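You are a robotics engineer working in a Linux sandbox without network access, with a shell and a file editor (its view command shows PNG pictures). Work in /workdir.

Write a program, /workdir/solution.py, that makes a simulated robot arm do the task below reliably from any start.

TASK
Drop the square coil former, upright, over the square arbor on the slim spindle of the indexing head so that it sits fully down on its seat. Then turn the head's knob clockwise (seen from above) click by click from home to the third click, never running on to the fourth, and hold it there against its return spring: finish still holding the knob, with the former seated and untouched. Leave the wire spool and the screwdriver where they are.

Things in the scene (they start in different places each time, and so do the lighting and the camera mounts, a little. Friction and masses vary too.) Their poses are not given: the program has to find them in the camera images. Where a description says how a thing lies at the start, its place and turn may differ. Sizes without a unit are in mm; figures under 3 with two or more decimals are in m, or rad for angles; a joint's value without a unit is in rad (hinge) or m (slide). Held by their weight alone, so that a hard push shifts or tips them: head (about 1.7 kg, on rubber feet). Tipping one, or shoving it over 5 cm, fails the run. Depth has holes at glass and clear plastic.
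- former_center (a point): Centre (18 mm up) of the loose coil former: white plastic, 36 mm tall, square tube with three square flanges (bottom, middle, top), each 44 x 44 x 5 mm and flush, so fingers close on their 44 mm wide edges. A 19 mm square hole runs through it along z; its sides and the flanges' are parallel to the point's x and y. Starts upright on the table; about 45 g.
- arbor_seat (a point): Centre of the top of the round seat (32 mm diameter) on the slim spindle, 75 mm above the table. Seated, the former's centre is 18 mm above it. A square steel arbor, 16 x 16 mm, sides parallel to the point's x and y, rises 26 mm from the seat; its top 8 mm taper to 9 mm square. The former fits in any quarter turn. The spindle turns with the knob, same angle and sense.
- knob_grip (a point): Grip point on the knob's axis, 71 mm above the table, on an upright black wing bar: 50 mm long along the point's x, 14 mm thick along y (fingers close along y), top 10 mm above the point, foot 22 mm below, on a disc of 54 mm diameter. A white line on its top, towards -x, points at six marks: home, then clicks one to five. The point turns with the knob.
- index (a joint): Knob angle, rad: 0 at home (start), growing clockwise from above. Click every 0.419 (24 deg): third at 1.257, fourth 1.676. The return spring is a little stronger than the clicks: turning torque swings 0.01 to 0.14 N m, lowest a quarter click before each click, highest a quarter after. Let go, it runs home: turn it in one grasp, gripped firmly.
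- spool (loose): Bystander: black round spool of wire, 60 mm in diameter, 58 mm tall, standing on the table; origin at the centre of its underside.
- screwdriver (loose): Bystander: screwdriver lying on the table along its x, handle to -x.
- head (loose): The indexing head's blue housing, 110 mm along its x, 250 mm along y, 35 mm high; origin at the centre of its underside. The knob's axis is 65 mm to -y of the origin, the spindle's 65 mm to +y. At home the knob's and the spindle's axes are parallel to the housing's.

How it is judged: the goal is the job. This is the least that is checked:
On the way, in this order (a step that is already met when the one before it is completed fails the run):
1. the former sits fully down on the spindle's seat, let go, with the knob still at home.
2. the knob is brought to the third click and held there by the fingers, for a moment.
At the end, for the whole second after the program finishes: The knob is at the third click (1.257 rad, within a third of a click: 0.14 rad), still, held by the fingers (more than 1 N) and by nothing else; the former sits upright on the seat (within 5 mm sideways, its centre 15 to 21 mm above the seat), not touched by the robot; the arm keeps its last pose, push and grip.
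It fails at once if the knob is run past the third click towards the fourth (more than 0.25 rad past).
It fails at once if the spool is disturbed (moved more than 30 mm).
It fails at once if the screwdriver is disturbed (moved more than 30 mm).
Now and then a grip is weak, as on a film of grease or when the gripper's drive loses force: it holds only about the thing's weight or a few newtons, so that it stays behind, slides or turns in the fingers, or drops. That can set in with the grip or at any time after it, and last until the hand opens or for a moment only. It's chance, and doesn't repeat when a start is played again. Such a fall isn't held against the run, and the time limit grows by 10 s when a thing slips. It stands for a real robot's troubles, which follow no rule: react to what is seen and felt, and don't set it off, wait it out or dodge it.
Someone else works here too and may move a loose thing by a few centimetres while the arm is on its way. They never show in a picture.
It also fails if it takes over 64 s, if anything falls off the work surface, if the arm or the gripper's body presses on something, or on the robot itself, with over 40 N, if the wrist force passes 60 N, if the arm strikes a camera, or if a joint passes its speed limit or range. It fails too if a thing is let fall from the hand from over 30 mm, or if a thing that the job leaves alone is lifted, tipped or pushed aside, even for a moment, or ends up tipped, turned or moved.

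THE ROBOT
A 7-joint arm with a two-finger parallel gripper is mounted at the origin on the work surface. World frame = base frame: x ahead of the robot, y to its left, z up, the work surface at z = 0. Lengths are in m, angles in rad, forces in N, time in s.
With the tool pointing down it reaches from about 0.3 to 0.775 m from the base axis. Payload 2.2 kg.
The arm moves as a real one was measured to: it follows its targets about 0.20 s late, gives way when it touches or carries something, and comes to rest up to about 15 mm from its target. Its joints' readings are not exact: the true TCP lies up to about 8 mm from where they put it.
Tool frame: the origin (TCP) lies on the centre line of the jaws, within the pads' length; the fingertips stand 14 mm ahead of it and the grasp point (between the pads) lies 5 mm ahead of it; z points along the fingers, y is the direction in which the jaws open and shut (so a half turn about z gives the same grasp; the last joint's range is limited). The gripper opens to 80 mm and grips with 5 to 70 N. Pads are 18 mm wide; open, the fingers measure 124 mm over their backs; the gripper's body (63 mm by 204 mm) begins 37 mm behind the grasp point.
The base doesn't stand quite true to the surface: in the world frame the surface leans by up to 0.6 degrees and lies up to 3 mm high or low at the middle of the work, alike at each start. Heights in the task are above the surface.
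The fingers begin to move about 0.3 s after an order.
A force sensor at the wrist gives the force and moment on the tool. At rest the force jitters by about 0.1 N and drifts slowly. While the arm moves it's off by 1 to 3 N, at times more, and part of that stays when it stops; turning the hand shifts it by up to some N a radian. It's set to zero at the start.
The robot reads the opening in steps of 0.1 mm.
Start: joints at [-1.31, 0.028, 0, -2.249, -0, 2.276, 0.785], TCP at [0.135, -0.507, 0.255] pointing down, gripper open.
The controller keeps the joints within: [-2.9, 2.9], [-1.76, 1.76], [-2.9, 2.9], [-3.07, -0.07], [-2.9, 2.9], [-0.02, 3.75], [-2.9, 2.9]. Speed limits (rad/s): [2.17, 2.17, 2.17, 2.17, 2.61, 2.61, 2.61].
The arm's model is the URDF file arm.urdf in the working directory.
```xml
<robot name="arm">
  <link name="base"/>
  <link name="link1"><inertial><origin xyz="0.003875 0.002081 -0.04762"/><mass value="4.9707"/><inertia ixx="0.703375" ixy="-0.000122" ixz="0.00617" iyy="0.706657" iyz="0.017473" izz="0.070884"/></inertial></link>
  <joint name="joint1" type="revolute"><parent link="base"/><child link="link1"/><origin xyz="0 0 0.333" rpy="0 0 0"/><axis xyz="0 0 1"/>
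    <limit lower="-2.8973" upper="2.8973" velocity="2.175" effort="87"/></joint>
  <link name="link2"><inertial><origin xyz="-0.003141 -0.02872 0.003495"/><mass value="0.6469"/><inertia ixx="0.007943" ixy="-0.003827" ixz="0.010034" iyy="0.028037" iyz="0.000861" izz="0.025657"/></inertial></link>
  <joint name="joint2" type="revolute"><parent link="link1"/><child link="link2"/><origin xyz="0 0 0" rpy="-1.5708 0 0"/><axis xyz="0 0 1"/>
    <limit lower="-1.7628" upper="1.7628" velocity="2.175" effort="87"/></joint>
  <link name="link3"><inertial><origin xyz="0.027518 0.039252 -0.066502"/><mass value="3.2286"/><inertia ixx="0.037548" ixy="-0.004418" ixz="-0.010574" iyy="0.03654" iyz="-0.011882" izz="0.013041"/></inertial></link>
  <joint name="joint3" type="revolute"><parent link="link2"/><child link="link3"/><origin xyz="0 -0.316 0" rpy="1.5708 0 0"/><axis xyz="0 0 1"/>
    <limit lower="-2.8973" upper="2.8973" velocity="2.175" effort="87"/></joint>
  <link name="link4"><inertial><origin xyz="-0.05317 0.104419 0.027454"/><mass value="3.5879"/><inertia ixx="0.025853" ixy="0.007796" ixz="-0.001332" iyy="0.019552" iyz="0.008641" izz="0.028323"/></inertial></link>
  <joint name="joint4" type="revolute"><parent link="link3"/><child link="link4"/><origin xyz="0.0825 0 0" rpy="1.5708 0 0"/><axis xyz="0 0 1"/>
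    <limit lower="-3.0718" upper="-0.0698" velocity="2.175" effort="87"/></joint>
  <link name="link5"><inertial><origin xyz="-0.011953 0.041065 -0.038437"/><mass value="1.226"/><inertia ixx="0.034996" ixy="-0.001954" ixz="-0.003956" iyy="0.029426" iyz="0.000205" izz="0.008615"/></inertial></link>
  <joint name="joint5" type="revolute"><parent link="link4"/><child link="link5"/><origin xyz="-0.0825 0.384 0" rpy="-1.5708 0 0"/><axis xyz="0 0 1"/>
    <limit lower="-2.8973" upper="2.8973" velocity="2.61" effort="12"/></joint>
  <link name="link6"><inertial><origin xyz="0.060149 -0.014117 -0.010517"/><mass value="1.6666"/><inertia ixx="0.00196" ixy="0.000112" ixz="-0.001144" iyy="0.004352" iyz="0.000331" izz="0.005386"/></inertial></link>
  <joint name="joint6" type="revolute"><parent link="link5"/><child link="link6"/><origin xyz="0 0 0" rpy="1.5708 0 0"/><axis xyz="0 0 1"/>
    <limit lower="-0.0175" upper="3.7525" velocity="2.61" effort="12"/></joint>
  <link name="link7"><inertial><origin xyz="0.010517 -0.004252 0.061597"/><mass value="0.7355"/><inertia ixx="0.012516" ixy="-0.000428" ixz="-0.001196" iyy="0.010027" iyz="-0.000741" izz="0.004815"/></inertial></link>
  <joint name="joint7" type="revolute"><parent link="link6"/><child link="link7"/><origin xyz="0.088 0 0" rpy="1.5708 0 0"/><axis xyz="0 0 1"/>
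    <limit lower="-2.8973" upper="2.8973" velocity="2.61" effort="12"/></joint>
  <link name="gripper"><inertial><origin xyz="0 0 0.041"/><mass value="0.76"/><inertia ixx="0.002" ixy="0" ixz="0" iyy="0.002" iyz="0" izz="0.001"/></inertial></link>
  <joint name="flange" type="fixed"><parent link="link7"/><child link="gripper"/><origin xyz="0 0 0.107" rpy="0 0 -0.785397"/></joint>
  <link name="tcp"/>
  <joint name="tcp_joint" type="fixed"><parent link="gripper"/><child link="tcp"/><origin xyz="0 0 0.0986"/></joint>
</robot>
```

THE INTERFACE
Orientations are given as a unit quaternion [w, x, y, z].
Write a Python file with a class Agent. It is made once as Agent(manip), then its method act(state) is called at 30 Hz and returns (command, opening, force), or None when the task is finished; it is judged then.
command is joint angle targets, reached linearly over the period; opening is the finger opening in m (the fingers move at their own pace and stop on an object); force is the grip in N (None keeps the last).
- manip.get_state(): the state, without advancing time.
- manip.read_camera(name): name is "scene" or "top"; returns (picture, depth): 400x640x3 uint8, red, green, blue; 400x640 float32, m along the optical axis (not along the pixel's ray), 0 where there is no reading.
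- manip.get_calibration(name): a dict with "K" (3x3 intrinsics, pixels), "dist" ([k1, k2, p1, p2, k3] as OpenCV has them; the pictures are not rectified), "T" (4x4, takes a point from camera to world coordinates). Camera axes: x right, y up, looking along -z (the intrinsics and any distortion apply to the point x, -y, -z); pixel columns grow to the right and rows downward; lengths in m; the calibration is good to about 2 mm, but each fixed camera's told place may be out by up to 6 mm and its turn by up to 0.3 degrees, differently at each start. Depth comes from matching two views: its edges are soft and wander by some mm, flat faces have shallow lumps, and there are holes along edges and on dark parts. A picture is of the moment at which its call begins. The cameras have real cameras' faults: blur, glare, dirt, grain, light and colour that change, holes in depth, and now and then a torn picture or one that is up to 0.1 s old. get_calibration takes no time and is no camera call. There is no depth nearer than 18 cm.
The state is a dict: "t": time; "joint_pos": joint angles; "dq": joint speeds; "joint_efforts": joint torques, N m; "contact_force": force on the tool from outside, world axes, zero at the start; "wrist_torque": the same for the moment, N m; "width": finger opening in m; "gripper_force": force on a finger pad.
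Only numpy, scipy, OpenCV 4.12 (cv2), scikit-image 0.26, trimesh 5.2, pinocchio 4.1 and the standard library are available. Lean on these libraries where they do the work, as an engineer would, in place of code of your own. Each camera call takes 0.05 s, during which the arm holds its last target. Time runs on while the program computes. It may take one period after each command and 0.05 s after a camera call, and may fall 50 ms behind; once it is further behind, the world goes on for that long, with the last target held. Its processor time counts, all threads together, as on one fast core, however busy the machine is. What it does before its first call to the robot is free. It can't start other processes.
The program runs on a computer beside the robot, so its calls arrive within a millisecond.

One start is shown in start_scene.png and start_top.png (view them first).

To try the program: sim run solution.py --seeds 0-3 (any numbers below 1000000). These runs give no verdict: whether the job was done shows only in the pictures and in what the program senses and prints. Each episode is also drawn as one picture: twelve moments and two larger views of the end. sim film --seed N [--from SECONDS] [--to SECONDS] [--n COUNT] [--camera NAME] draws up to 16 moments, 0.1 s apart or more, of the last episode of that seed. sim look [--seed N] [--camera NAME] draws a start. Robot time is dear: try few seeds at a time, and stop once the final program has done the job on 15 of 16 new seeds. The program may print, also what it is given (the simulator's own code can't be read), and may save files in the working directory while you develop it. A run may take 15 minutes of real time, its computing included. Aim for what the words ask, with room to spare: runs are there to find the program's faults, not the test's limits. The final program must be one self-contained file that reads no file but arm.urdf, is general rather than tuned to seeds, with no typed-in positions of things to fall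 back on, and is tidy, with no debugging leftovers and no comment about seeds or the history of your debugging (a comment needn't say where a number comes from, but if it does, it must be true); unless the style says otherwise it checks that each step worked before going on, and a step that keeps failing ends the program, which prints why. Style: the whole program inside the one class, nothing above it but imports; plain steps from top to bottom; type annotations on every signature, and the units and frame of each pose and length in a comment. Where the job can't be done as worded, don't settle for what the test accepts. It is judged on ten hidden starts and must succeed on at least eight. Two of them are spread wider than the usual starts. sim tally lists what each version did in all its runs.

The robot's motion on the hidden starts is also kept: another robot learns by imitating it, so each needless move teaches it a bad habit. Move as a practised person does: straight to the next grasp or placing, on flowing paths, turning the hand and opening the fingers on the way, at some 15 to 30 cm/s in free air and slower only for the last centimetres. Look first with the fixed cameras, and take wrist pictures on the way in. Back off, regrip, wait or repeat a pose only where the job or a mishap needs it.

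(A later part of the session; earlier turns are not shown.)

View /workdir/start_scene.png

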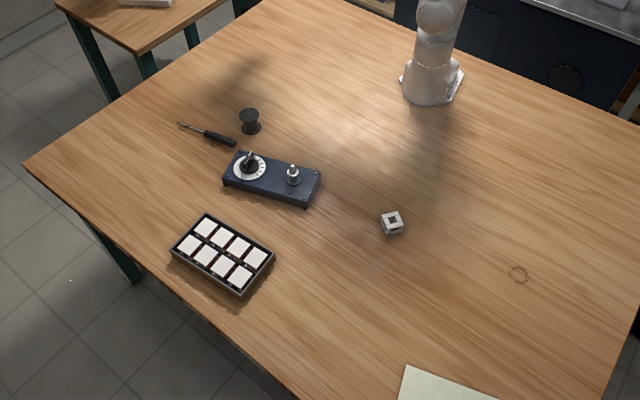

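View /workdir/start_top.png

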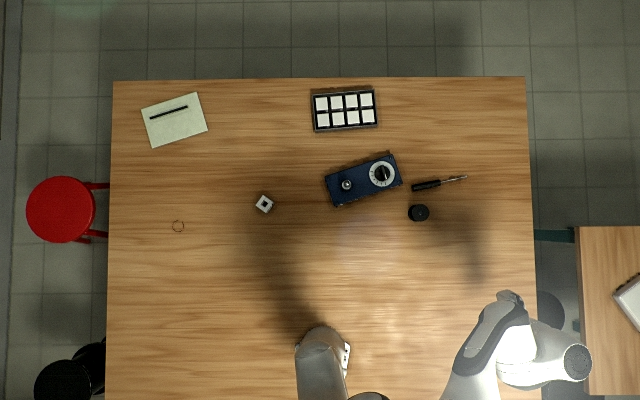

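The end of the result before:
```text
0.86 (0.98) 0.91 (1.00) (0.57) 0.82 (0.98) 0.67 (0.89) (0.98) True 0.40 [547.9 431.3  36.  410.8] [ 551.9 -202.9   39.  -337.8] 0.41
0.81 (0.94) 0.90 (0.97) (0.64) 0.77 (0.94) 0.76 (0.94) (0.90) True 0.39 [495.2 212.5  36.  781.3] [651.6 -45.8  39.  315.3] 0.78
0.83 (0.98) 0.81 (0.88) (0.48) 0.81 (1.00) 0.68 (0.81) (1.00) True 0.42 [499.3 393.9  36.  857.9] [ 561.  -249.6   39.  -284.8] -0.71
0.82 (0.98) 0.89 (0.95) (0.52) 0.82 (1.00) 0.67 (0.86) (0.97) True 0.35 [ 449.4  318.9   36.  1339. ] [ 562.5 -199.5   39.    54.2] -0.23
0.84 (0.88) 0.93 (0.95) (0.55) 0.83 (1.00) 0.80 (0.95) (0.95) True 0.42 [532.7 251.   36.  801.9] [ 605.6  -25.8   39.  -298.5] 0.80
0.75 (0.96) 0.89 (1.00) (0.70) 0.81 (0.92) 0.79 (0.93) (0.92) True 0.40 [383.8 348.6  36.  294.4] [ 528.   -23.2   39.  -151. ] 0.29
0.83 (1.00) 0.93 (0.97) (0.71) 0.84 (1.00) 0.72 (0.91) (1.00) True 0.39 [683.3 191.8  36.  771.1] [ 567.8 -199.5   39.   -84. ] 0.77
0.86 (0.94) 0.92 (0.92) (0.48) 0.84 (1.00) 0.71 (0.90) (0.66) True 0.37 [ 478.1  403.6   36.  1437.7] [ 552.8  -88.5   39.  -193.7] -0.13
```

```bash
cd /workdir; cat solution.py devtail.py > dev.py; sim run dev.py --seeds 0-3
```

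```text
seed 0: ran (17.14 s, 0.21 s of it while the program computed)
  peaks (forces smoothed over 0.04 s; joint_speed as a share of its limit): {'wrist_N': 8.63, 'joint_speed': 0.46}
  printed:
    Done: the former is seated and the knob is held at the third click.
    FINAL former-spindle [-0.7 -0.8] index by former 1.232 by hand 1.256
    data/r_412360.pkl | 6.08 pick ok [  0.    0.  -29.3] | 8.78 carry ok  | 9.94 seat ok [ 0.8 -1.9  4.5] | 12.18 reach ok  | 15.74 turn ok  | 15.74 end w 13.5 F [ 5.8  0.4 -3.7]
seed 1: ran (15.27 s, 0.25 s of it while the program computed)
  peaks (forces smoothed over 0.04 s; joint_speed as a share of its limit): {'wrist_N': 8.79, 'joint_speed': 0.43}
  printed:
    Done: the former is seated and the knob is held at the third click.
    FINAL former-spindle [0.4 2.5] index by former 1.255 by hand 1.257
    data/r_394741.pkl | 5.27 pick ok [  0.2   0.  -28.5] | 6.77 carry ok  | 7.97 seat ok [ 0.1 -3.8  3.5] | 10.23 reach ok  | 13.80 turn ok  | 13.80 end w 13.5 F [ 4.6  1.7 -3. ]
seed 2: ran (17.17 s, 0.17 s of it while the program computed)
  peaks (forces smoothed over 0.04 s; joint_speed as a share of its limit): {'wrist_N': 9.46, 'joint_speed': 0.43}; upsets: ['former was moved 19 mm at 3.7 s']
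  printed:
    Done: the former is seated and the knob is held at the third click.
    FINAL former-spindle [2.1 0.2] index by former 1.266 by hand 1.256
    data/r_406142.pkl | 4.28 FORMER MOVED [16.6 -8.8  0.   1.3] hand rel [ -3.6  -6.2 105.2] | 5.97 pick ok [ -0.7   0.  -29. ] | 8.71 carry ok  | 9.94 seat ok [ 0.7 -3.3  1.4] | 12.21 reach ok  | 15.78 turn ok  | 15.78 end w 13.5 F [ 3.6 -1.1 -3.8]
seed 3: ran (17.7 s, 0.17 s of it while the program computed)
  peaks (forces smoothed over 0.04 s; joint_speed as a share of its limit): {'wrist_N': 6.76, 'joint_speed': 0.47}; upsets: ['former was moved 25 mm at 2.9 s']
  printed:
    Done: the former is seated and the knob is held at the third click.
    FINAL former-spindle [1.  1.5] index by former 1.296 by hand 1.256
    data/r_419166.pkl | 0.35 FORMER MOVED [-0.5  2.3  0.   2.7] hand rel [-312.4 -827.7  216.3] | 1.92 FORMER MOVED [ 0.5 -2.3  0.  -0.4] hand rel [-190.  -505.2  175.5] | 2.20 FORMER MOVED [-0.5  2.3  0.  -2.3] hand rel [-162.5 -429.6  166. ] | 2.48 FORMER MOVED [ 0.5 -2.3  0.  -2.2] hand rel [-133.3 -357.5  156. ] | 2.77 FORMER MOVED [-0.5  2.3  0.   4. ] hand rel [-106.  -281.2  148.4] | 3.05 FORMER MOVED [-12.1  18.9   0.   -3.8] hand rel [ -79.2 -213.   135. ] | 3.42 FORMER MOVED [-0.5  2.5  0.  -0.4] hand rel [ -36.5 -148.7  128.1] | 6.60 pick ok [  2.4   0.  -28.5] | 9.00 carry ok  | 10.47 seat ok [ 0.5 -2.   1.1] | 12.73 reach ok  | 16.30 turn ok  | 16.30 end w 13.3 F [ 4.   0.2 -3.3]
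seed 0 drawn, picture: /workdir/pics/film_14_0.png
seed 1 drawn, picture: /workdir/pics/film_14_1.png
seed 2 drawn, picture: /workdir/pics/film_14_2.png
seed 3 drawn, picture: /workdir/pics/film_14_3.png
4 run
```

```bash
cd /workdir; cat > show.py <<'E'
import sys,pickle,numpy as np
np.set_printoptions(suppress=True,linewidth=220,precision=1)
d=pickle.load(open(f'data/r_{sys.argv[1]}.pkl','rb'));a,b,k=float(sys.argv[2]),float(sys.argv[3]),int(sys.argv[4]);L=d['log']
out=[(float(e.split()[0]),'    '+e) for e in d['ev']]
for i in range(1,len(L),k):
    st,p,h,r,ph=L[i];v=np.linalg.norm(h[:3]-L[i-1][2][:3])/(st['t']-L[i-1][0]['t'])
    out.append((st['t'],'%.2f %s %s e%s v%.0f F%s M%s w%.1f g%.0f'%(st['t'],ph[:5],h*1e3,(h-p)*1e3,v*1e3,st['contact_force'],st['wrist_torque']*100,st['width']*1e3,st['gripper_force'])))
for t,s in sorted(out):
    if a<=t<=b: print(s)
E
python show.py 394741 0 20 3
```

View /workdir/pics/film_14_1.png

```text
    0.05 # match top [494.  212.   36.  785.4] 0.80
    0.05 # match top [652. -46.  39.   0.] 0.90
    0.18 # match scene [502.  204.   36.  785.4] 0.78
    0.18 # match scene [658. -54.  39.   0.] 0.76
0.37 pick_ [  136.8  -507.1   255.4 -1310. ] e[-0.  0. -0.  0.] v0 F[ 0.2 -0.2  0.1] M[-0.5 -1.1  0.5] w80.5 g0
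    0.37 # match scene [497.2 212.5  36.  785.4] 0.76
0.47 pick_ [  136.6  -506.4   254.6 -1309.8] e[-0.3  0.5 -0.8 -0.6] v17 F[-0.1 -0.1  0.5] M[-4.1  1.1 -1.9] w80.5 g0
0.57 pick_ [  137.5  -503.2   252.5 -1298.3] e[-1.   0.6 -2.4  2.2] v54 F[ 0.  -0.2  0.7] M[-8.2  2.8 -1.6] w80.5 g0
0.67 pick_ [  141.2  -495.    250.1 -1272. ] e[-1.3  0.6 -3.6  4.5] v115 F[-0.9 -0.6 -0.8] M[-9.2  7.  -0.6] w80.1 g0
0.77 pick_ [  148.8  -480.9   248.1 -1228.8] e[-1.   0.1 -3.4  5.5] v183 F[-0.1  0.  -0.6] M[-8.3  4.6 -1.5] w80.0 g0
0.87 pick_ [  159.7  -461.4   246.3 -1169.5] e[-0.2 -0.6 -2.2  5.8] v243 F[-0.2 -0.  -0.7] M[-4.4  2.5 -1.1] w80.0 g0
0.97 pick_ [  172.4  -437.9   244.  -1100. ] e[ 0.5 -1.2 -0.8  5.5] v275 F[ 1.5  0.7 -0.3] M[-1.3 -1.3  3.2] w80.0 g0
1.07 pick_ [  185.1  -413.1   241.2 -1028.3] e[ 0.8 -1.2 -0.   5. ] v281 F[-0.4  0.5  0.3] M[ 2.  -0.7  1.1] w80.0 g0
1.17 pick_ [ 197.1 -387.8  237.6 -957.1] e[ 0.5 -0.8  0.1  4.1] v282 F[-0.4  0.3 -1.3] M[ 1.6 -0.2  1. ] w80.0 g0
1.32 pick_ [ 214.6 -349.9  231.7 -850.3] e[-0.6 -0.1 -0.2  2.6] v281 F[0.8 0.9 1.3] M[-0.1  2.3  0.9] w80.0 g0
    1.32 # match scene [497.2 212.5  36.  785.4] 0.79
1.42 pick_ [ 226.7 -324.6  227.8 -779.2] e[-0.8  0.3 -0.4  1.5] v271 F[ 2.   1.5 -0. ] M[3.9 0.2 1.4] w80.0 g0
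1.52 pick_ [ 238.4 -300.4  224.2 -708.4] e[-1.5 -0.4 -0.3  0.2] v272 F[1.3 1.  0.4] M[ 2.8 -0.2  1.8] w80.0 g0
1.67 pick_ [ 257.1 -263.5  218.9 -600.8] e[-1.4 -0.6 -0.  -0.5] v280 F[-0.4  3.1  0. ] M[0.8 1.7 1. ] w80.0 g0
    1.67 # arm top [-7.2 -1.2 -7.5]
    1.67 # match top [495.2 212.5  36.  785.4] 0.82
1.77 pick_ [ 270.  -238.1  215.3 -527.9] e[-0.8 -0.2  0.1  0.2] v274 F[0.3 3.  0.4] M[3.1 1.2 4.2] w80.0 g0
1.87 pick_ [ 282.  -213.9  211.8 -456.5] e[-1.2 -0.8  0.3 -0.6] v274 F[1.  3.  2.8] M[ 3.5 -0.7  4.8] w80.0 g0
    1.95 # arm scene None
    1.95 # match scene [497.2 212.5  36.  785.4] 0.78
2.02 pick_ [ 301.2 -176.3  206.1 -346.3] e[-0.6 -0.4  0.1  1.3] v291 F[ 1.8  4.1 -0.5] M[13.6 -6.9 10.1] w80.0 g0
2.12 pick_ [ 313.6 -152.2  201.8 -277.5] e[-0.5 -1.1 -0.4 -2. ] v276 F[ 0.8  3.9 -0.5] M[4.3 1.2 6.2] w80.0 g0
    2.23 # arm top [-3.1  7.9 -5.9]
    2.23 # match top [495.2 212.5  36.  785.4] 0.80
2.27 pick_ [ 332.7 -114.6  195.6 -167.3] e[ 0.  -0.8 -1.1 -0.1] v294 F[2.5 3.6 0.8] M[ 2.8 -0.3  7.9] w80.0 g0
2.37 pick_ [345.3 -89.5 192.2 -98. ] e[ 0.2 -0.6 -0.8 -2.9] v274 F[2.  4.4 0.6] M[4.  2.8 5.7] w80.0 g0
2.52 pick_ [363.9 -52.3 187.6  10.8] e[ 0.3 -0.6  0.2 -2.4] v281 F[0.7 4.4 1.5] M[-0.1  5.   7.4] w80.0 g0
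    2.52 # arm scene None
    2.52 # match scene [497.2 212.5  36.  785.4] 0.78
2.62 pick_ [376.4 -26.7 184.6  83.2] e[ 0.4  0.1  0.9 -2.2] v275 F[1.7 4.9 1.7] M[4.3 4.3 6. ] w80.0 g0
2.72 pick_ [388.3  -2.1 181.3 153.9] e[-0.  -0.2  1.3 -3.6] v276 F[1.3 3.6 0.8] M[5.9 2.3 7.6] w80.0 g0
    2.80 # arm top [-7.2  0.6 -4.7]
    2.80 # match top [495.2 212.5  36.  785.4] 0.79
2.87 pick_ [399.7  36.6 170.1 264.1] e[ 0.   0.7  1.6 -1.7] v290 F[1.5 7.1 0.1] M[16.9 -5.4 12.2] w80.0 g0
2.97 pick_ [411.6  61.1 166.3 333.1] e[-0.5  0.3  1.4 -4.9] v275 F[-0.6  5.3  0.1] M[3.3 3.1 9.2] w80.0 g0
    3.08 # arm scene [-5.1  6.6 -4.8]
    3.08 # match scene [497.2 212.5  36.  785.4] 0.77
3.12 pick_ [434.3 104.5 163.1 444. ] e[ 0.   0.7  1.5 -2.2] v298 F[0.9 4.8 0.3] M[ 3.1  4.  11.2] w80.0 g0
3.22 pick_ [448.8 129.3 160.8 513.4] e[-0.1  0.8  1.  -5. ] v279 F[ 0.8  6.  -0.8] M[ 3.7  5.3 10.2] w80.0 g0
3.37 pick_ [468.9 164.8 156.7 621.1] e[-0.9  0.4  0.3 -4.6] v268 F[-0.9  5.9 -0.7] M[ 7.1  0.8 10.8] w80.0 g0
    3.37 # arm top [-3.7  9.5 -5.8]
    3.37 # match top [451.2 294.5  36.  589. ] 0.28
3.47 pick_ [479.7 185.1 153.5 684.1] e[-1.   0.7  0.2 -4.7] v209 F[-0.1  7.   0.3] M[11.3 -1.4  9.6] w80.0 g0
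3.57 pick_ [487.1 199.6 149.5 731.3] e[-1.1  0.7 -0.5 -5. ] v150 F[-1.   6.8 -0.7] M[12.9  1.  11.2] w80.0 g0
    3.65 # arm scene [-5.   9.1 -4.8]
    3.65 # match scene [497.2 212.5  36.  785.4] 0.78
3.72 pick_ [492.8 213.6 138.3 769.4] e[-1.3  0.9 -1.8 -4.4] v109 F[-0.3  7.   0.2] M[12.6 -0.2 13.5] w80.0 g0
3.82 pick_ [494.1 215.6 126.7 775.1] e[-1.1  0.7 -1.6 -5. ] v127 F[0.1 7.  0.3] M[11.   1.1 10. ] w80.0 g0
    3.93 # arm top [-4.2  9.7 -5.1]
    3.93 # match top [463.2 272.5  36.  589. ] 0.27
3.97 pick_ [495.4 215.4 104.2 774.6] e[-0.7  0.5 -0.9 -5.8] v156 F[-1.1  6.6 -1.3] M[5.7 0.4 9.8] w80.0 g0
4.07 pick_ [495.4 214.7  88.8 775.4] e[-0.7  0.6 -0.3 -5.1] v151 F[-0.5  7.   0.3] M[ 4.4  2.6 10.1] w80.0 g0
4.17 pick_ [495.7 214.   73.4 776.5] e[-0.3  0.6  0.4 -4. ] v155 F[-0.9  6.4  0.1] M[4.7 3.9 9.3] w80.0 g0
4.27 pick_ [495.8 213.4  57.9 777.8] e[ 0.   0.5  0.7 -2.7] v153 F[0.1 6.  0. ] M[3.7 4.3 9.7] w80.0 g0
4.37 pick_ [495.7 213.2  44.3 778.9] e[ 0.2  0.5  0.9 -1.5] v125 F[-0.1  6.   0.7] M[ 4.   3.4 10.2] w80.0 g0
4.47 pick_ [495.6 213.2  34.8 779.3] e[ 0.3  0.7  0.7 -1.2] v80 F[-0.6  6.4 -0.8] M[ 5.6  3.9 10.6] w80.0 g0
4.57 pick_ [495.4 213.2  29.9 779.3] e[ 0.3  0.7  0.  -1.1] v35 F[-0.4  6.4 -0.3] M[6.1 4.5 9.7] w80.0 g0
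4.67 pick_ [495.1 212.9  28.5 779.2] e[-0.1  0.5 -0.5 -1.3] v5 F[-0.9  6.1 -0.3] M[ 5.9  6.9 10.2] w80.0 g0
4.77 pick_ [495.1 212.8  28.5 778.8] e[-0.   0.3 -0.5 -1.7] v2 F[-0.6  6.5  0.4] M[6.1 0.8 8.7] w78.9 g0
4.87 pick_ [495.3 212.5  28.5 778.3] e[ 0.1  0.  -0.5 -2.2] v3 F[-0.5  6.4  0.2] M[6.4 3.4 9. ] w70.8 g0
4.97 pick_ [495.4 212.2  28.5 778.1] e[ 0.2 -0.2 -0.5 -2.4] v3 F[-1.   6.1 -0.1] M[5.8 6.1 8.7] w61.0 g0
5.07 pick_ [495.4 212.   28.5 778.3] e[ 0.3 -0.4 -0.5 -2.2] v2 F[-0.7  6.2  0.2] M[ 5.6  2.1 10.2] w51.0 g0
5.17 pick_ [495.5 211.9  28.5 778.6] e[ 0.3 -0.6 -0.5 -1.8] v1 F[-0.9  6.6  0.9] M[ 8.8  5.5 10. ] w43.5 g30
5.27 carry [495.5 211.9  28.5 779.1] e[ 0.3 -0.6 -0.5 -1.4] v0 F[-0.8  6.5  0.3] M[ 4.2  4.7 11.9] w43.5 g30
    5.27 pick ok [  0.2   0.  -28.5]
5.37 carry [495.5 211.9  28.5 779.3] e[ 0.3 -0.6 -0.5 -1.2] v0 F[-0.7  6.4  0.4] M[5.2 5.5 9.9] w43.5 g30
5.47 carry [495.8 212.   29.2 779.4] e[ 0.7 -0.5 -0.5 -1.1] v18 F[-0.9  6.4 -1. ] M[ 6.1  3.9 11. ] w43.5 g30
5.57 carry [496.5 212.3  34.3 779.3] e[ 1.3 -0.2 -0.3 -1.1] v71 F[ 0.4  6.7 -1.1] M[3.8 5.4 9.3] w43.5 g30
5.67 carry [496.9 212.6  45.9 779.5] e[ 1.8  0.1 -0.3 -1. ] v140 F[-0.5  5.9 -1.9] M[ 5.1  4.5 10.5] w43.5 g30
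5.82 carry [497.2 213.1  75.4 779.7] e[ 2.1  0.5 -0.7 -0.7] v214 F[-1.4  6.7 -1.8] M[ 6.8  4.2 11.7] w43.5 g30
    5.82 # arm scene [-4.2 10.  -5.1]
    5.82 # match scene [651.6 -45.9  39.    0. ] 0.78
5.92 carry [498.1 212.   99.2 776.9] e[ 2.4 -0.  -0.8 -1.2] v236 F[-1.9  7.6 -0.8] M[12.9  7.3 11. ] w43.5 g30
6.02 carry [501.1 206.8 120.2 765.7] e[ 2.1 -1.3 -1.3  0.9] v211 F[-1.4  7.9  0.3] M[12.9 10.3 11.9] w43.5 g30
    6.10 # arm top [-4.1  9.7 -4.9]
    6.10 # match top [651.6 -45.9  39.    0. ] 0.90
6.17 carry [512.8 189.1 141.2 713.8] e[ 0.7 -3.7 -0.9  1.5] v206 F[-0.1  6.1  0.6] M[3.  2.9 7.5] w43.5 g30
6.27 carry [525.6 173.  146.9 659.6] e[-0.9 -3.1 -0.3  4.4] v225 F[-0.9  6.8  1. ] M[ 8.4 10.5 10.7] w43.5 g30
    6.38 # arm scene [-4.9 10.1 -5. ]
    6.38 # match scene [651.6 -45.9  39.    0. ] 0.76
6.42 carry [551.1 144.7 149.6 551.2] e[-1.7 -0.9  1.5  1.9] v274 F[-0.1  7.   0.3] M[9.7 5.9 5.2] w43.5 g30
6.52 carry [569.  124.7 150.1 482. ] e[-1.8  0.1  2.   5.1] v260 F[ 0.2  5.2 -0.4] M[3.  1.2 9.3] w43.5 g30
6.67 carry [592.   97.9 149.5 390.5] e[-1.8  0.2  1.4  4.9] v223 F[0.4 4.3 0.1] M[-1.  -2.1  8.3] w43.9 g6
    6.67 # arm top [-3.1  9.5 -6.2]
    6.67 # match top [651.6 -45.9  39.    0. ] 0.90
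6.77 seat_ [602.5  85.1 148.5 349.6] e[-1.3 -0.9  0.5  4. ] v141 F[ 1.   4.2 -0.2] M[-4.6 -6.5  8.1] w43.5 g30
    6.77 carry ok 
6.87 seat_ [608.4  78.  147.6 327.7] e[-0.8 -1.5 -0.4  3.8] v69 F[ 1.6  5.1 -0.7] M[-4.3 -4.3  8. ] w43.5 g30
6.97 seat_ [610.8  75.9 146.5 320.9] e[-0.2 -1.6 -1.2  4.1] v20 F[0.9 5.1 0.1] M[ 0.9 -4.3 10.6] w43.5 g30
7.07 seat_ [610.4  76.3 144.2 321.5] e[-0.7 -1.1 -1.5  5.1] v29 F[ 0.9  5.1 -0.4] M[4.8 0.8 9.3] w43.5 g30
7.17 seat_ [610.3  76.8 140.9 322.3] e[-0.7 -0.7 -0.9  5.9] v35 F[ 0.3  5.8 -0.6] M[6.2 2.7 9.2] w43.5 g30
7.27 seat_ [610.7  77.  137.4 322.5] e[-0.3 -0.6  0.1  6.1] v36 F[ 0.6  4.9 -0.6] M[5.1 1.5 9.5] w43.5 g30
7.37 seat_ [611.1  77.1 133.5 322.5] e[ 0.2 -0.5  0.7  6.1] v40 F[0.2 5.1 0. ] M[3.8 2.4 7.8] w43.5 g30
7.47 seat_ [611.9  76.6 129.8 321.7] e[ 1.  -1.   1.5  5.3] v35 F[1.5 2.7 1.9] M[-55.2 -16.    9.1] w43.5 g30
7.57 seat_ [612.7  75.5 126.8 320. ] e[ 1.7 -2.1  2.9  3.6] v33 F[1.1 2.2 1.8] M[-68.5 -19.1   8.1] w43.5 g30
7.67 seat_ [613.2  74.5 123.7 318.4] e[ 2.2 -3.1  4.4  2. ] v31 F[1.5 2.  0.6] M[-58.  -17.8   9.2] w43.5 g30
7.77 seat_ [612.8  74.3 118.6 318.2] e[ 1.8 -3.3  3.8  1.7] v57 F[1.8 1.5 1. ] M[-72.8 -23.6  12.8] w43.5 g30
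7.87 seat_ [612.5  74.2 112.5 318.1] e[ 1.5 -3.5  2.2  1.6] v61 F[1.4 2.1 0.1] M[-77.3 -23.2   9.8] w43.5 g30
    7.97 seat ok [ 0.1 -3.8  3.5]
8.02 reach [612.9  74.2 107.1 318. ] e[ 2.  -3.5  3.8  1.6] v20 F[1.1 3.6 2. ] M[-46.3  -8.6  11.5] w43.5 g30
    8.02 # match top [651.6 -45.9  39.    0. ] 0.73
8.12 reach [613.1  74.2 107.2 318. ] e[ 2.1 -3.4  5.3  1.6] v0 F[0.4 3.4 2.4] M[-40.2   6.8   8.8] w43.5 g30
8.22 reach [613.1  74.2 107.2 318. ] e[ 2.1 -3.4  5.6  1.6] v0 F[0.6 3.5 2.1] M[-39.2   2.3  10.4] w43.5 g30
8.32 reach [613.1  74.2 107.2 318. ] e[ 2.1 -3.4  5.6  1.6] v0 F[0.5 3.4 2.2] M[-39.3   1.9   9.4] w43.5 g30
8.42 reach [612.8  75.1 106.6 319.3] e[ 1.8 -2.5  5.1  2.9] v19 F[0.8 5.3 0.6] M[4.5 2.8 8.7] w49.7 g0
8.52 reach [612.2  76.7 105.5 321.5] e[ 1.2 -0.9  4.   5.1] v18 F[0.3 5.5 0.2] M[5.9 2.4 8.8] w59.2 g0
8.62 reach [612.   77.3 105.3 322.5] e[ 1.  -0.3  3.4  6.1] v5 F[ 0.6  5.5 -0.2] M[ 4.5  2.3 10. ] w65.1 g0
8.72 reach [612.5  77.4 108.1 322.6] e[ 1.5 -0.2  1.9  6.2] v46 F[ 0.4  5.2 -1.2] M[4.9 2.  8.4] w65.9 g0
8.82 reach [612.8  77.4 116.8 322.2] e[ 1.8 -0.2 -0.8  5.8] v106 F[ 0.8  4.8 -0.7] M[6.2 2.9 7.4] w66.0 g0
8.92 reach [612.5  77.4 129.1 320.9] e[ 1.5 -0.1 -3.4  4.5] v124 F[-0.4  5.7 -0.1] M[ 5.6  3.  10.8] w66.0 g0
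9.02 reach [612.4  75.8 139.4 317.5] e[ 0.6  0.7 -4.2  1.1] v94 F[0.1 5.7 0.1] M[12.9  5.5  9.7] w66.0 g0
9.12 reach [614.7  68.8 144.9 311.4] e[ 0.2  1.8 -2.9 -5. ] v106 F[0.2 6.5 0.7] M[19.   3.3  8. ] w66.0 g0
9.22 reach [619.4  54.2 147.4 309.2] e[-0.   2.3 -0.6 -7.2] v181 F[0.7 6.5 0.7] M[15.6  6.6  8.3] w66.0 g0
9.32 reach [625.9  32.9 149.6 309.7] e[-0.4  2.   1.6 -6.8] v242 F[ 0.7  6.  -0.2] M[ 8.8  4.6 10. ] w66.0 g0
9.42 reach [633.4   8.4 150.8 311.6] e[-0.8  1.5  2.8 -4.8] v257 F[ 0.3  5.7 -0.2] M[1.5 2.4 9. ] w66.0 g0
9.52 reach [640.3 -14.4 150.7 314.1] e[-1.2  0.8  2.7 -2.3] v224 F[0.4 4.7 0.2] M[-4.1 -0.6  8.4] w66.0 g0
    9.60 # match scene [611.1  81.7 111.  392.7] 0.77
9.67 reach [647.6 -38.2 148.2 316.9] e[-1.4 -0.3  0.6  0.5] v126 F[1.3 3.9 0.3] M[-7.6 -0.5  7.5] w66.0 g0
9.77 reach [649.7 -45.  143.4 317.6] e[-1.4 -0.7 -0.9  1.2] v77 F[0.9 4.6 1.3] M[-5.6  0.7  8.7] w66.0 g0
9.87 reach [650.1 -46.4 134.7 317.1] e[-1.5 -0.5 -1.4  0.7] v98 F[1.  5.1 0.7] M[3.4 2.5 8.5] w66.0 g0
9.97 reach [650.2 -46.3 123.8 317.2] e[-1.4 -0.4 -0.9  0.8] v112 F[ 0.3  5.2 -0.6] M[3.1 2.8 9. ] w66.0 g0
10.07 reach [650.5 -46.3 112.6 317.3] e[-1.1 -0.4 -0.1  0.8] v112 F[1.2 5.4 0.1] M[ 5.   1.8 10.2] w66.0 g0
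10.17 reach [650.9 -46.3 101.4 317.3] e[-0.7 -0.5  0.7  0.9] v112 F[0.5 5.7 0.8] M[5.5 2.9 9.1] w66.0 g0
    10.23 reach ok 
10.27 turn_ [651.5 -46.4  91.3 317.3] e[-0.  -0.5  1.3  0.9] v92 F[1.2 5.  0.3] M[6.4 2.7 8. ] w66.0 g0
10.37 turn_ [652.  -46.4  84.7 317.3] e[ 0.4 -0.5  1.4  0.9] v53 F[ 0.8  5.2 -0.2] M[6.  1.5 8.7] w66.0 g0
10.47 turn_ [651.8 -46.4  81.9 317.4] e[ 0.2 -0.5  0.8  0.9] v17 F[ 0.5  5.3 -0.3] M[4.  5.7 9.4] w66.0 g0
10.57 turn_ [651.7 -46.4  81.7 317.4] e[ 0.1 -0.5  0.7  0.9] v0 F[0.7 5.5 0. ] M[3.8 2.8 8.1] w64.9 g0
10.67 turn_ [651.7 -46.4  81.7 317.4] e[ 0.1 -0.5  0.7  0.9] v0 F[ 0.5  5.4 -0. ] M[5.3 4.6 9.8] w56.8 g0
10.77 turn_ [651.7 -46.4  81.7 317.4] e[ 0.1 -0.5  0.7  0.9] v0 F[ 0.7  5.3 -0.1] M[3.7 4.4 8.5] w47.0 g0
10.87 turn_ [651.7 -46.4  81.7 317.3] e[ 0.1 -0.5  0.7  0.9] v0 F[0.6 5.4 0.1] M[3.2 2.1 8.7] w37.0 g0
10.97 turn_ [651.7 -46.4  81.7 317.4] e[ 0.1 -0.5  0.7  0.9] v0 F[0.9 5.4 0.4] M[ 3.6  1.2 10.6] w27.0 g0
11.07 turn_ [651.9 -48.8  81.8 314.3] e[ 0.3 -2.9  0.8 -2.1] v35 F[ 3.5  1.4 -2.8] M[-82.6 -67.6  12.7] w17.1 g2
11.17 turn_ [651.9 -49.9  81.8 312. ] e[ 0.3 -4.   0.8 -4.4] v4 F[ 3.2  2.4 -2. ] M[-61.7 -48.   15.8] w13.5 g60
11.27 turn_ [651.9 -49.9  81.8 312. ] e[ 0.3 -4.   0.8 -4.4] v0 F[ 3.1  2.4 -2.3] M[-58.5 -48.6  13.8] w13.5 g60
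11.37 turn_ [651.9 -49.9  81.8 312. ] e[ 0.3 -4.   0.8 -4.3] v0 F[ 3.1  2.6 -2.2] M[-55.  -47.9  13.7] w13.5 g60
11.47 turn_ [651.9 -49.9  81.8 301. ] e[ 0.3 -3.9  0.8 -2.8] v0 F[ 3.3  2.5 -2.4] M[-50.2 -47.2  17.4] w13.5 g60
11.57 turn_ [651.9 -49.9  81.8 253. ] e[ 0.2 -3.4  0.8 -0.7] v0 F[ 2.7  3.3 -2.1] M[-29.7 -43.7  20. ] w13.5 g60
11.67 turn_ [651.9 -49.9  81.8 163.9] e[ 0.2 -2.6  0.8  1.6] v0 F[ 2.   3.7 -1.9] M[ -1.2 -37.4  21.8] w13.5 g60
11.77 turn_ [651.9 -49.8  81.8  54.1] e[ 0.1 -1.4  0.8  2. ] v1 F[ 2.8  4.4 -1.2] M[  6.3 -34.6  11.1] w13.5 g60
11.87 turn_ [651.9 -49.6  81.8 -39. ] e[ 0.1 -0.4  0.8  0.4] v1 F[ 2.4  4.2 -1.1] M[  7.4 -37.9   6. ] w13.5 g60
11.97 turn_ [651.9 -49.6  81.8 -90.1] e[ 0.   0.2  0.8 -0.3] v0 F[ 3.4  3.5 -1.6] M[  9.  -42.1  10.4] w13.5 g60
12.07 turn_ [ 651.9  -49.6   81.8 -106.7] e[ 0.   0.3  0.8 -1.1] v0 F[ 3.3  4.1 -1.9] M[ 13.4 -44.5  14.9] w13.5 g60
12.17 turn_ [ 651.9  -49.6   81.8 -135.7] e[0.  0.3 0.8 0.3] v0 F[ 3.2  4.5 -2.1] M[ 18.  -47.7  19.5] w13.5 g60
12.27 turn_ [ 651.9  -49.5   81.8 -206.7] e[0.  0.4 0.8 2.3] v1 F[ 3.7  4.6 -2.5] M[ 19.3 -56.   21.1] w13.5 g60
12.37 turn_ [ 651.9  -49.4   81.8 -311.1] e[0.  0.5 0.8 3.5] v2 F[ 4.2  3.4 -2.8] M[ 20.9 -74.4  14.8] w13.5 g60
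12.47 turn_ [ 651.9  -49.2   81.8 -417.5] e[0.1 0.7 0.8 1.8] v2 F[ 4.7  3.5 -2.4] M[ 15.9 -91.7   4.6] w13.5 g60
12.57 turn_ [ 652.   -49.1   81.8 -490.3] e[0.1 0.8 0.8 0.1] v1 F[ 5.   2.9 -2.5] M[ 12.1 -94.    5.9] w13.5 g60
12.67 turn_ [ 652.   -49.1   81.8 -519.9] e[ 0.2  0.8  0.8 -0.7] v0 F[ 4.9  2.9 -2.5] M[ 14.2 -93.9  10.3] w13.5 g60
12.77 turn_ [ 652.   -49.1   81.8 -536.3] e[ 0.2  0.8  0.8 -0.6] v0 F[ 4.5  2.6 -2.5] M[ 18.8 -95.9  15.3] w13.5 g60
12.87 turn_ [ 652.1  -49.1   81.8 -586.4] e[0.2 0.8 0.8 1.7] v1 F[ 5.4  2.8 -3.2] M[ 22.1 -97.3  19.4] w13.5 g60
12.97 turn_ [ 652.1  -49.    81.8 -677.5] e[0.3 0.9 0.8 3.6] v1 F[ 5.   2.9 -2.4] M[  22.7 -101.4   17.7] w13.5 g60
13.07 turn_ [ 652.2  -48.9   81.8 -787.9] e[0.4 1.  0.8 3.4] v2 F[ 4.7  2.3 -2.9] M[  20.  -104.8    7.9] w13.5 g60
13.17 turn_ [ 652.3  -48.8   81.8 -879.9] e[0.5 1.1 0.8 1.2] v1 F[ 4.5  2.3 -2.4] M[  16.8 -104.7    4. ] w13.5 g60
13.27 turn_ [ 652.4  -48.7   81.8 -929.1] e[0.6 1.2 0.8 0.2] v0 F[ 4.9  2.1 -3.1] M[  13.2 -107.6    6.3] w13.5 g60
13.37 turn_ [ 652.4  -48.7   81.8 -940.3] e[0.6 1.2 0.8 0.3] v0 F[ 4.7  1.7 -2.9] M[  14.1 -107.8    9.6] w13.5 g60
13.47 turn_ [ 652.4  -48.7   81.8 -940.3] e[0.6 1.2 0.8 0.3] v0 F[ 4.7  1.6 -2.9] M[  13.7 -108.1    9.5] w13.5 g60
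13.57 turn_ [ 652.4  -48.7   81.8 -940.3] e[0.6 1.2 0.8 0.3] v0 F[ 4.6  1.6 -3. ] M[  11.6 -106.     8.5] w13.5 g60
13.67 turn_ [ 652.4  -48.7   81.8 -940.3] e[0.6 1.2 0.8 0.3] v0 F[ 4.6  1.6 -2.9] M[  13.4 -106.9   11.2] w13.5 g60
13.77 turn_ [ 652.4  -48.7   81.8 -940.3] e[0.6 1.2 0.8 0.3] v0 F[ 4.6  1.7 -3. ] M[  13.2 -107.5   11.2] w13.5 g60
    13.80 end w 13.5 F [ 4.6  1.7 -3. ]
    13.80 turn ok 
    13.90 # match top [613.1  81.7 111.  589. ] 0.79
```

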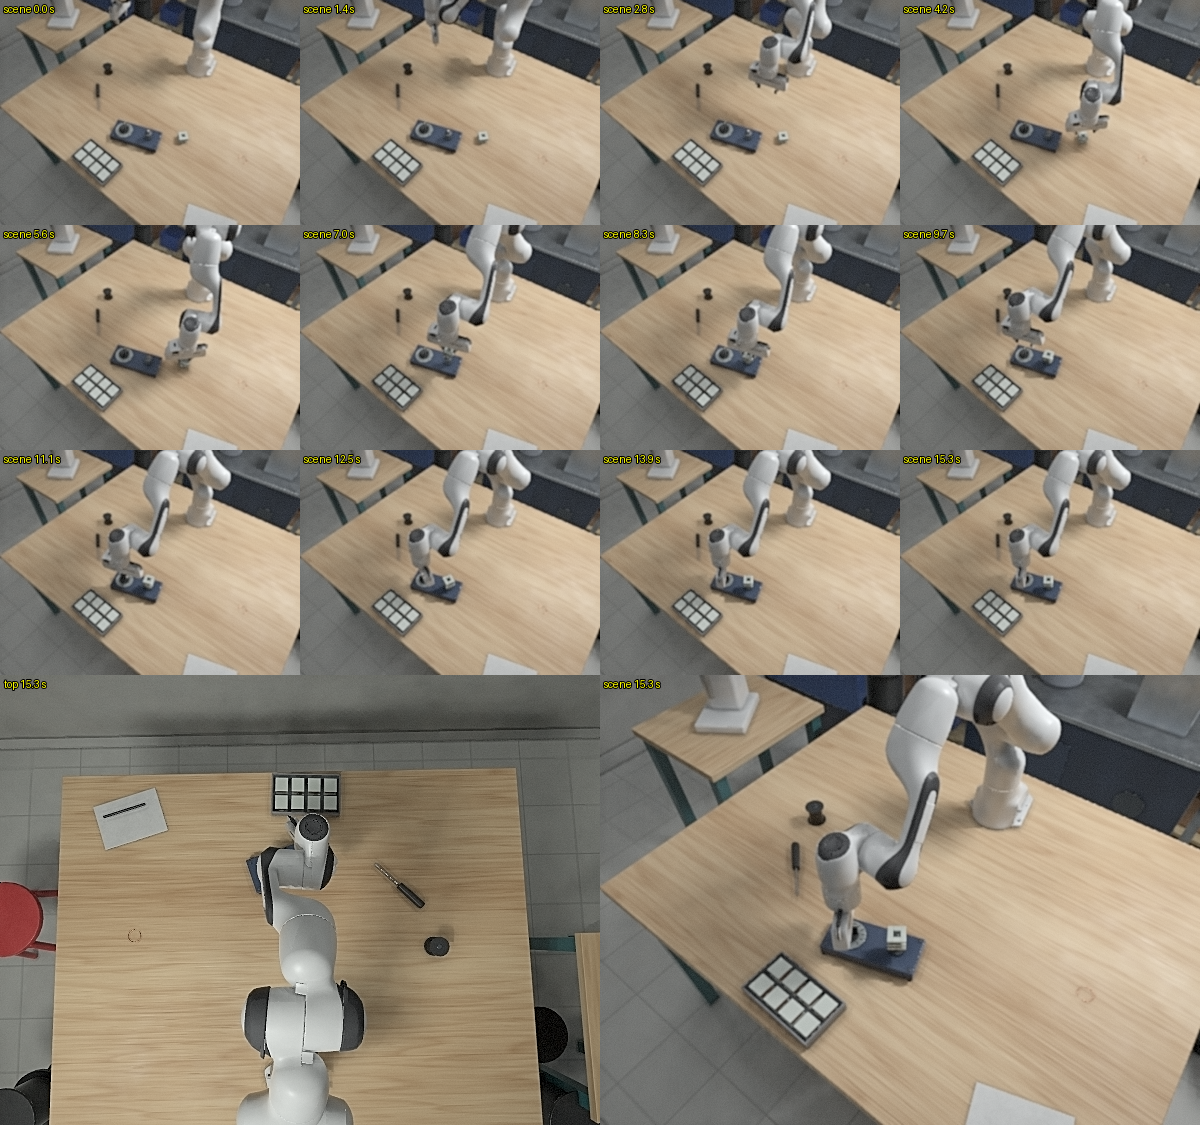

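```bash
cd /workdir; cat > piv.py <<'E'
import sys,pickle,glob,os,numpy as np
np.set_printoptions(suppress=True,linewidth=220,precision=1)
R=lambda a:np.array([[np.cos(a),-np.sin(a)],[np.sin(a),np.cos(a)]])
for f in sorted(glob.glob('data/r_*.pkl'),key=os.path.getmtime)[-int(sys.argv[1]):]:
    d=pickle.load(open(f,'rb'));L=[l for l in d['log'] if l[4]=='turn_knob']
    if not L: continue
    k=L[8][1][:2];H=np.array([l[2] for l in L if l[0]['gripper_force']>50][3:])
    A=np.vstack([np.c_[np.eye(2),R(h[3])] for h in H]);x=np.linalg.lstsq(A,H[:,:2].ravel(),rcond=None)[0];az=np.arctan2(k[1],k[0])
    print(f,'pivot-knob (radial,left)',R(az).T@(x[:2]-k)*1e3,'arm',x[2:]*1e3,'grip y %.1f'%((R(H[0,3]).T@(H[0,:2]-k))[1]*1e3),[e for e in d['ev'] if 'arm' in e][-1],'j5 %.1f'%(1e3*L[0][0]['joint_pos'][4]))
    g=[(round(l[0]['t'],2),round(l[0]['gripper_force']),round(l[0]['width']*1e3,1)) for l in d['log'] if l[4] in('carry_former','seat_former') and l[0]['gripper_force']<25];print('    dips',g[:12]) if g else 0
E
python piv.py 4; python show.py 406142 3.2 5.5 3
```

```text
data/r_394741.pkl pivot-knob (radial,left) [ 1.7 -3.8] arm [-1.1  0.1] grip y -3.9 6.67 # arm top [-3.1  9.5 -6.2] j5 -1.5
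    dips [(6.67, 6, 43.9), (6.7, 5, 43.9)]
data/r_406142.pkl pivot-knob (radial,left) [ 1.9 -4.2] arm [-1.6  0.1] grip y -4.2 8.61 # arm top [ 7.1  0.7 -4.4] j5 2.2
data/r_419166.pkl pivot-knob (radial,left) [ 2.2 -3.1] arm [-1.4  0.1] grip y -3.5 8.90 # arm top [ 1.1 -1.3 -5.9] j5 -9.5
data/r_412360.pkl pivot-knob (radial,left) [ 2.  -1.6] arm [-2.9 -1.2] grip y -3.4 8.68 # arm top [ 6.3  1.5 -5.8] j5 -2.5
    dips [(7.64, 9, 43.9), (7.67, 3, 43.9), (7.71, 2, 44.0)]
3.21 pick_ [ 405.6  147.4  173.6 -876.4] e[-0.8  1.2  1.3 -5.1] v275 F[-0.2 -0.5 -0.1] M[1.5 1.7 0.3] w80.0 g0
3.31 pick_ [ 415.8  172.8  170.4 -858.7] e[-0.8  0.8  1.  -4.6] v279 F[ 0.9 -0.9  0.3] M[ 0.8 -0.1  1.3] w80.0 g0
    3.39 # arm top [ 5.8  0.8 -3.9]
    3.39 # match top [499.4 391.8  36.  785.4] 0.85
3.46 pick_ [ 429.8  213.3  167.4 -830.9] e[-0.2  1.4  0.4 -2.9] v285 F[0.5 1.9 0.5] M[12.4 -6.   1.1] w80.0 g0
3.56 pick_ [ 437.8  238.7  165.2 -813.8] e[-0.6  0.9 -0.4 -3. ] v268 F[ 0.8  1.1 -0.2] M[ 2.2 -0.4  0.7] w80.0 g0
    3.67 # arm scene None
    3.67 # match scene [501.4 393.8  36.  981.7] 0.80
3.71 pick_ [ 451.5  277.3  162.  -786.9] e[-0.5  0.7 -0.4 -2.2] v283 F[ 0.  -0.2  0.4] M[ 2.2 -0.9  0.5] w80.0 g0
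3.81 pick_ [ 461.5  302.7  159.4 -770. ] e[-0.7  0.5  0.  -2.5] v268 F[-0.4  1.7  0.7] M[ 2.4  0.6 -1.9] w80.0 g0
3.96 pick_ [ 475.6  337.3  155.8 -743.9] e[-1.  -0.2  0.8 -2.1] v233 F[0.8 1.1 0. ] M[ 5.1 -2.1 -0.7] w80.0 g0
    3.96 # arm top [ 1.3 -8.7 -2.9]
    3.96 # match top [543.4 365.8  36.  981.7] 0.29
4.06 pick_ [ 484.6  359.5  153.2 -728.9] e[-1.  -0.2  0.9 -2.1] v220 F[ 1.7  1.3 -1.2] M[12.1 -4.5 -0.1] w80.0 g0
4.16 pick_ [ 491.1  375.8  149.4 -717.6] e[-1.2 -0.5 -0.1 -1.9] v162 F[-1.   1.8  0.9] M[12.7 -4.  -2. ] w80.0 g0
    4.28 # arm scene [ 5.7  2.3 -4.4]
    4.28 # match scene [517.4 385.8  36.  785.4] 0.79
    4.28 FORMER MOVED [16.6 -8.8  0.   1.3] hand rel [ -3.6  -6.2 105.2]
4.36 pick_ [ 498.3  396.   131.2 -704.3] e[-1.3 -0.5 -2.6  1.7] v136 F[-0.8  1.  -0.5] M[6.9 2.  0.4] w80.0 g0
    4.36 # arm top [ 5.7  2.5 -4.6]
    4.36 # match top [514.1 383.   36.  785.4] 0.78
4.46 pick_ [ 500.9  397.1  120.6 -704.6] e[ 0.1 -0.5 -1.   0.9] v98 F[-0.8  2.  -0.8] M[10.6  4.5 -1.1] w80.0 g0
4.56 pick_ [ 506.3  394.   114.2 -706.1] e[ 0.2  0.  -1.2 -1.2] v100 F[0.2 1.3 0.4] M[ 5.3  1.4 -1.5] w80.0 g0
    4.64 # arm scene [ 5.1  2.4 -5.2]
    4.64 # match scene [518.1 387.   36.  981.7] 0.68
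4.71 pick_ [ 514.4  387.2   98.6 -704.4] e[-0.9  0.5 -1.8  0. ] v138 F[ 0.9 -0.6  1. ] M[ 0.8 -7.1 -0.3] w80.0 g0
4.81 pick_ [ 515.6  385.5   84.3 -704.9] e[-0.5 -0.2 -1.1 -0.6] v148 F[ 0.9  1.4 -0.4] M[ 4.2 -1.5  0. ] w80.0 g0
4.91 pick_ [ 516.   384.9   69.4 -705.4] e[-0.  -0.4 -0.2 -1.1] v151 F[ 0.1  0.  -0.4] M[ 2.4 -0.6 -0.7] w80.0 g0
5.01 pick_ [ 516.1  384.9   54.4 -705.3] e[ 0.1 -0.2  0.5 -1. ] v147 F[ 0.1  0.  -1.3] M[ 3.4 -0.5 -0.3] w80.0 g0
5.11 pick_ [ 516.1  385.1   41.6 -705.1] e[ 0.1  0.   1.  -0.8] v115 F[ 0.3 -0.2 -1.6] M[ 3.2 -1.3 -0.8] w80.0 g0
5.21 pick_ [ 516.2  385.3   33.3 -705. ] e[ 0.2  0.2  1.  -0.6] v66 F[ 0.1  0.3 -1.1] M[2.  0.  1.1] w80.0 g0
5.31 pick_ [ 516.2  385.3   29.6 -704.9] e[ 0.1  0.2  0.4 -0.6] v25 F[ 0.2  1.1 -0.8] M[ 6.  -3.4  0. ] w80.0 g0
5.41 pick_ [ 516.   385.1   29.  -704.9] e[-0.1  0.1 -0.  -0.6] v0 F[0.1 1.1 0.5] M[ 6.2 -1.4 -1.5] w80.0 g0
```

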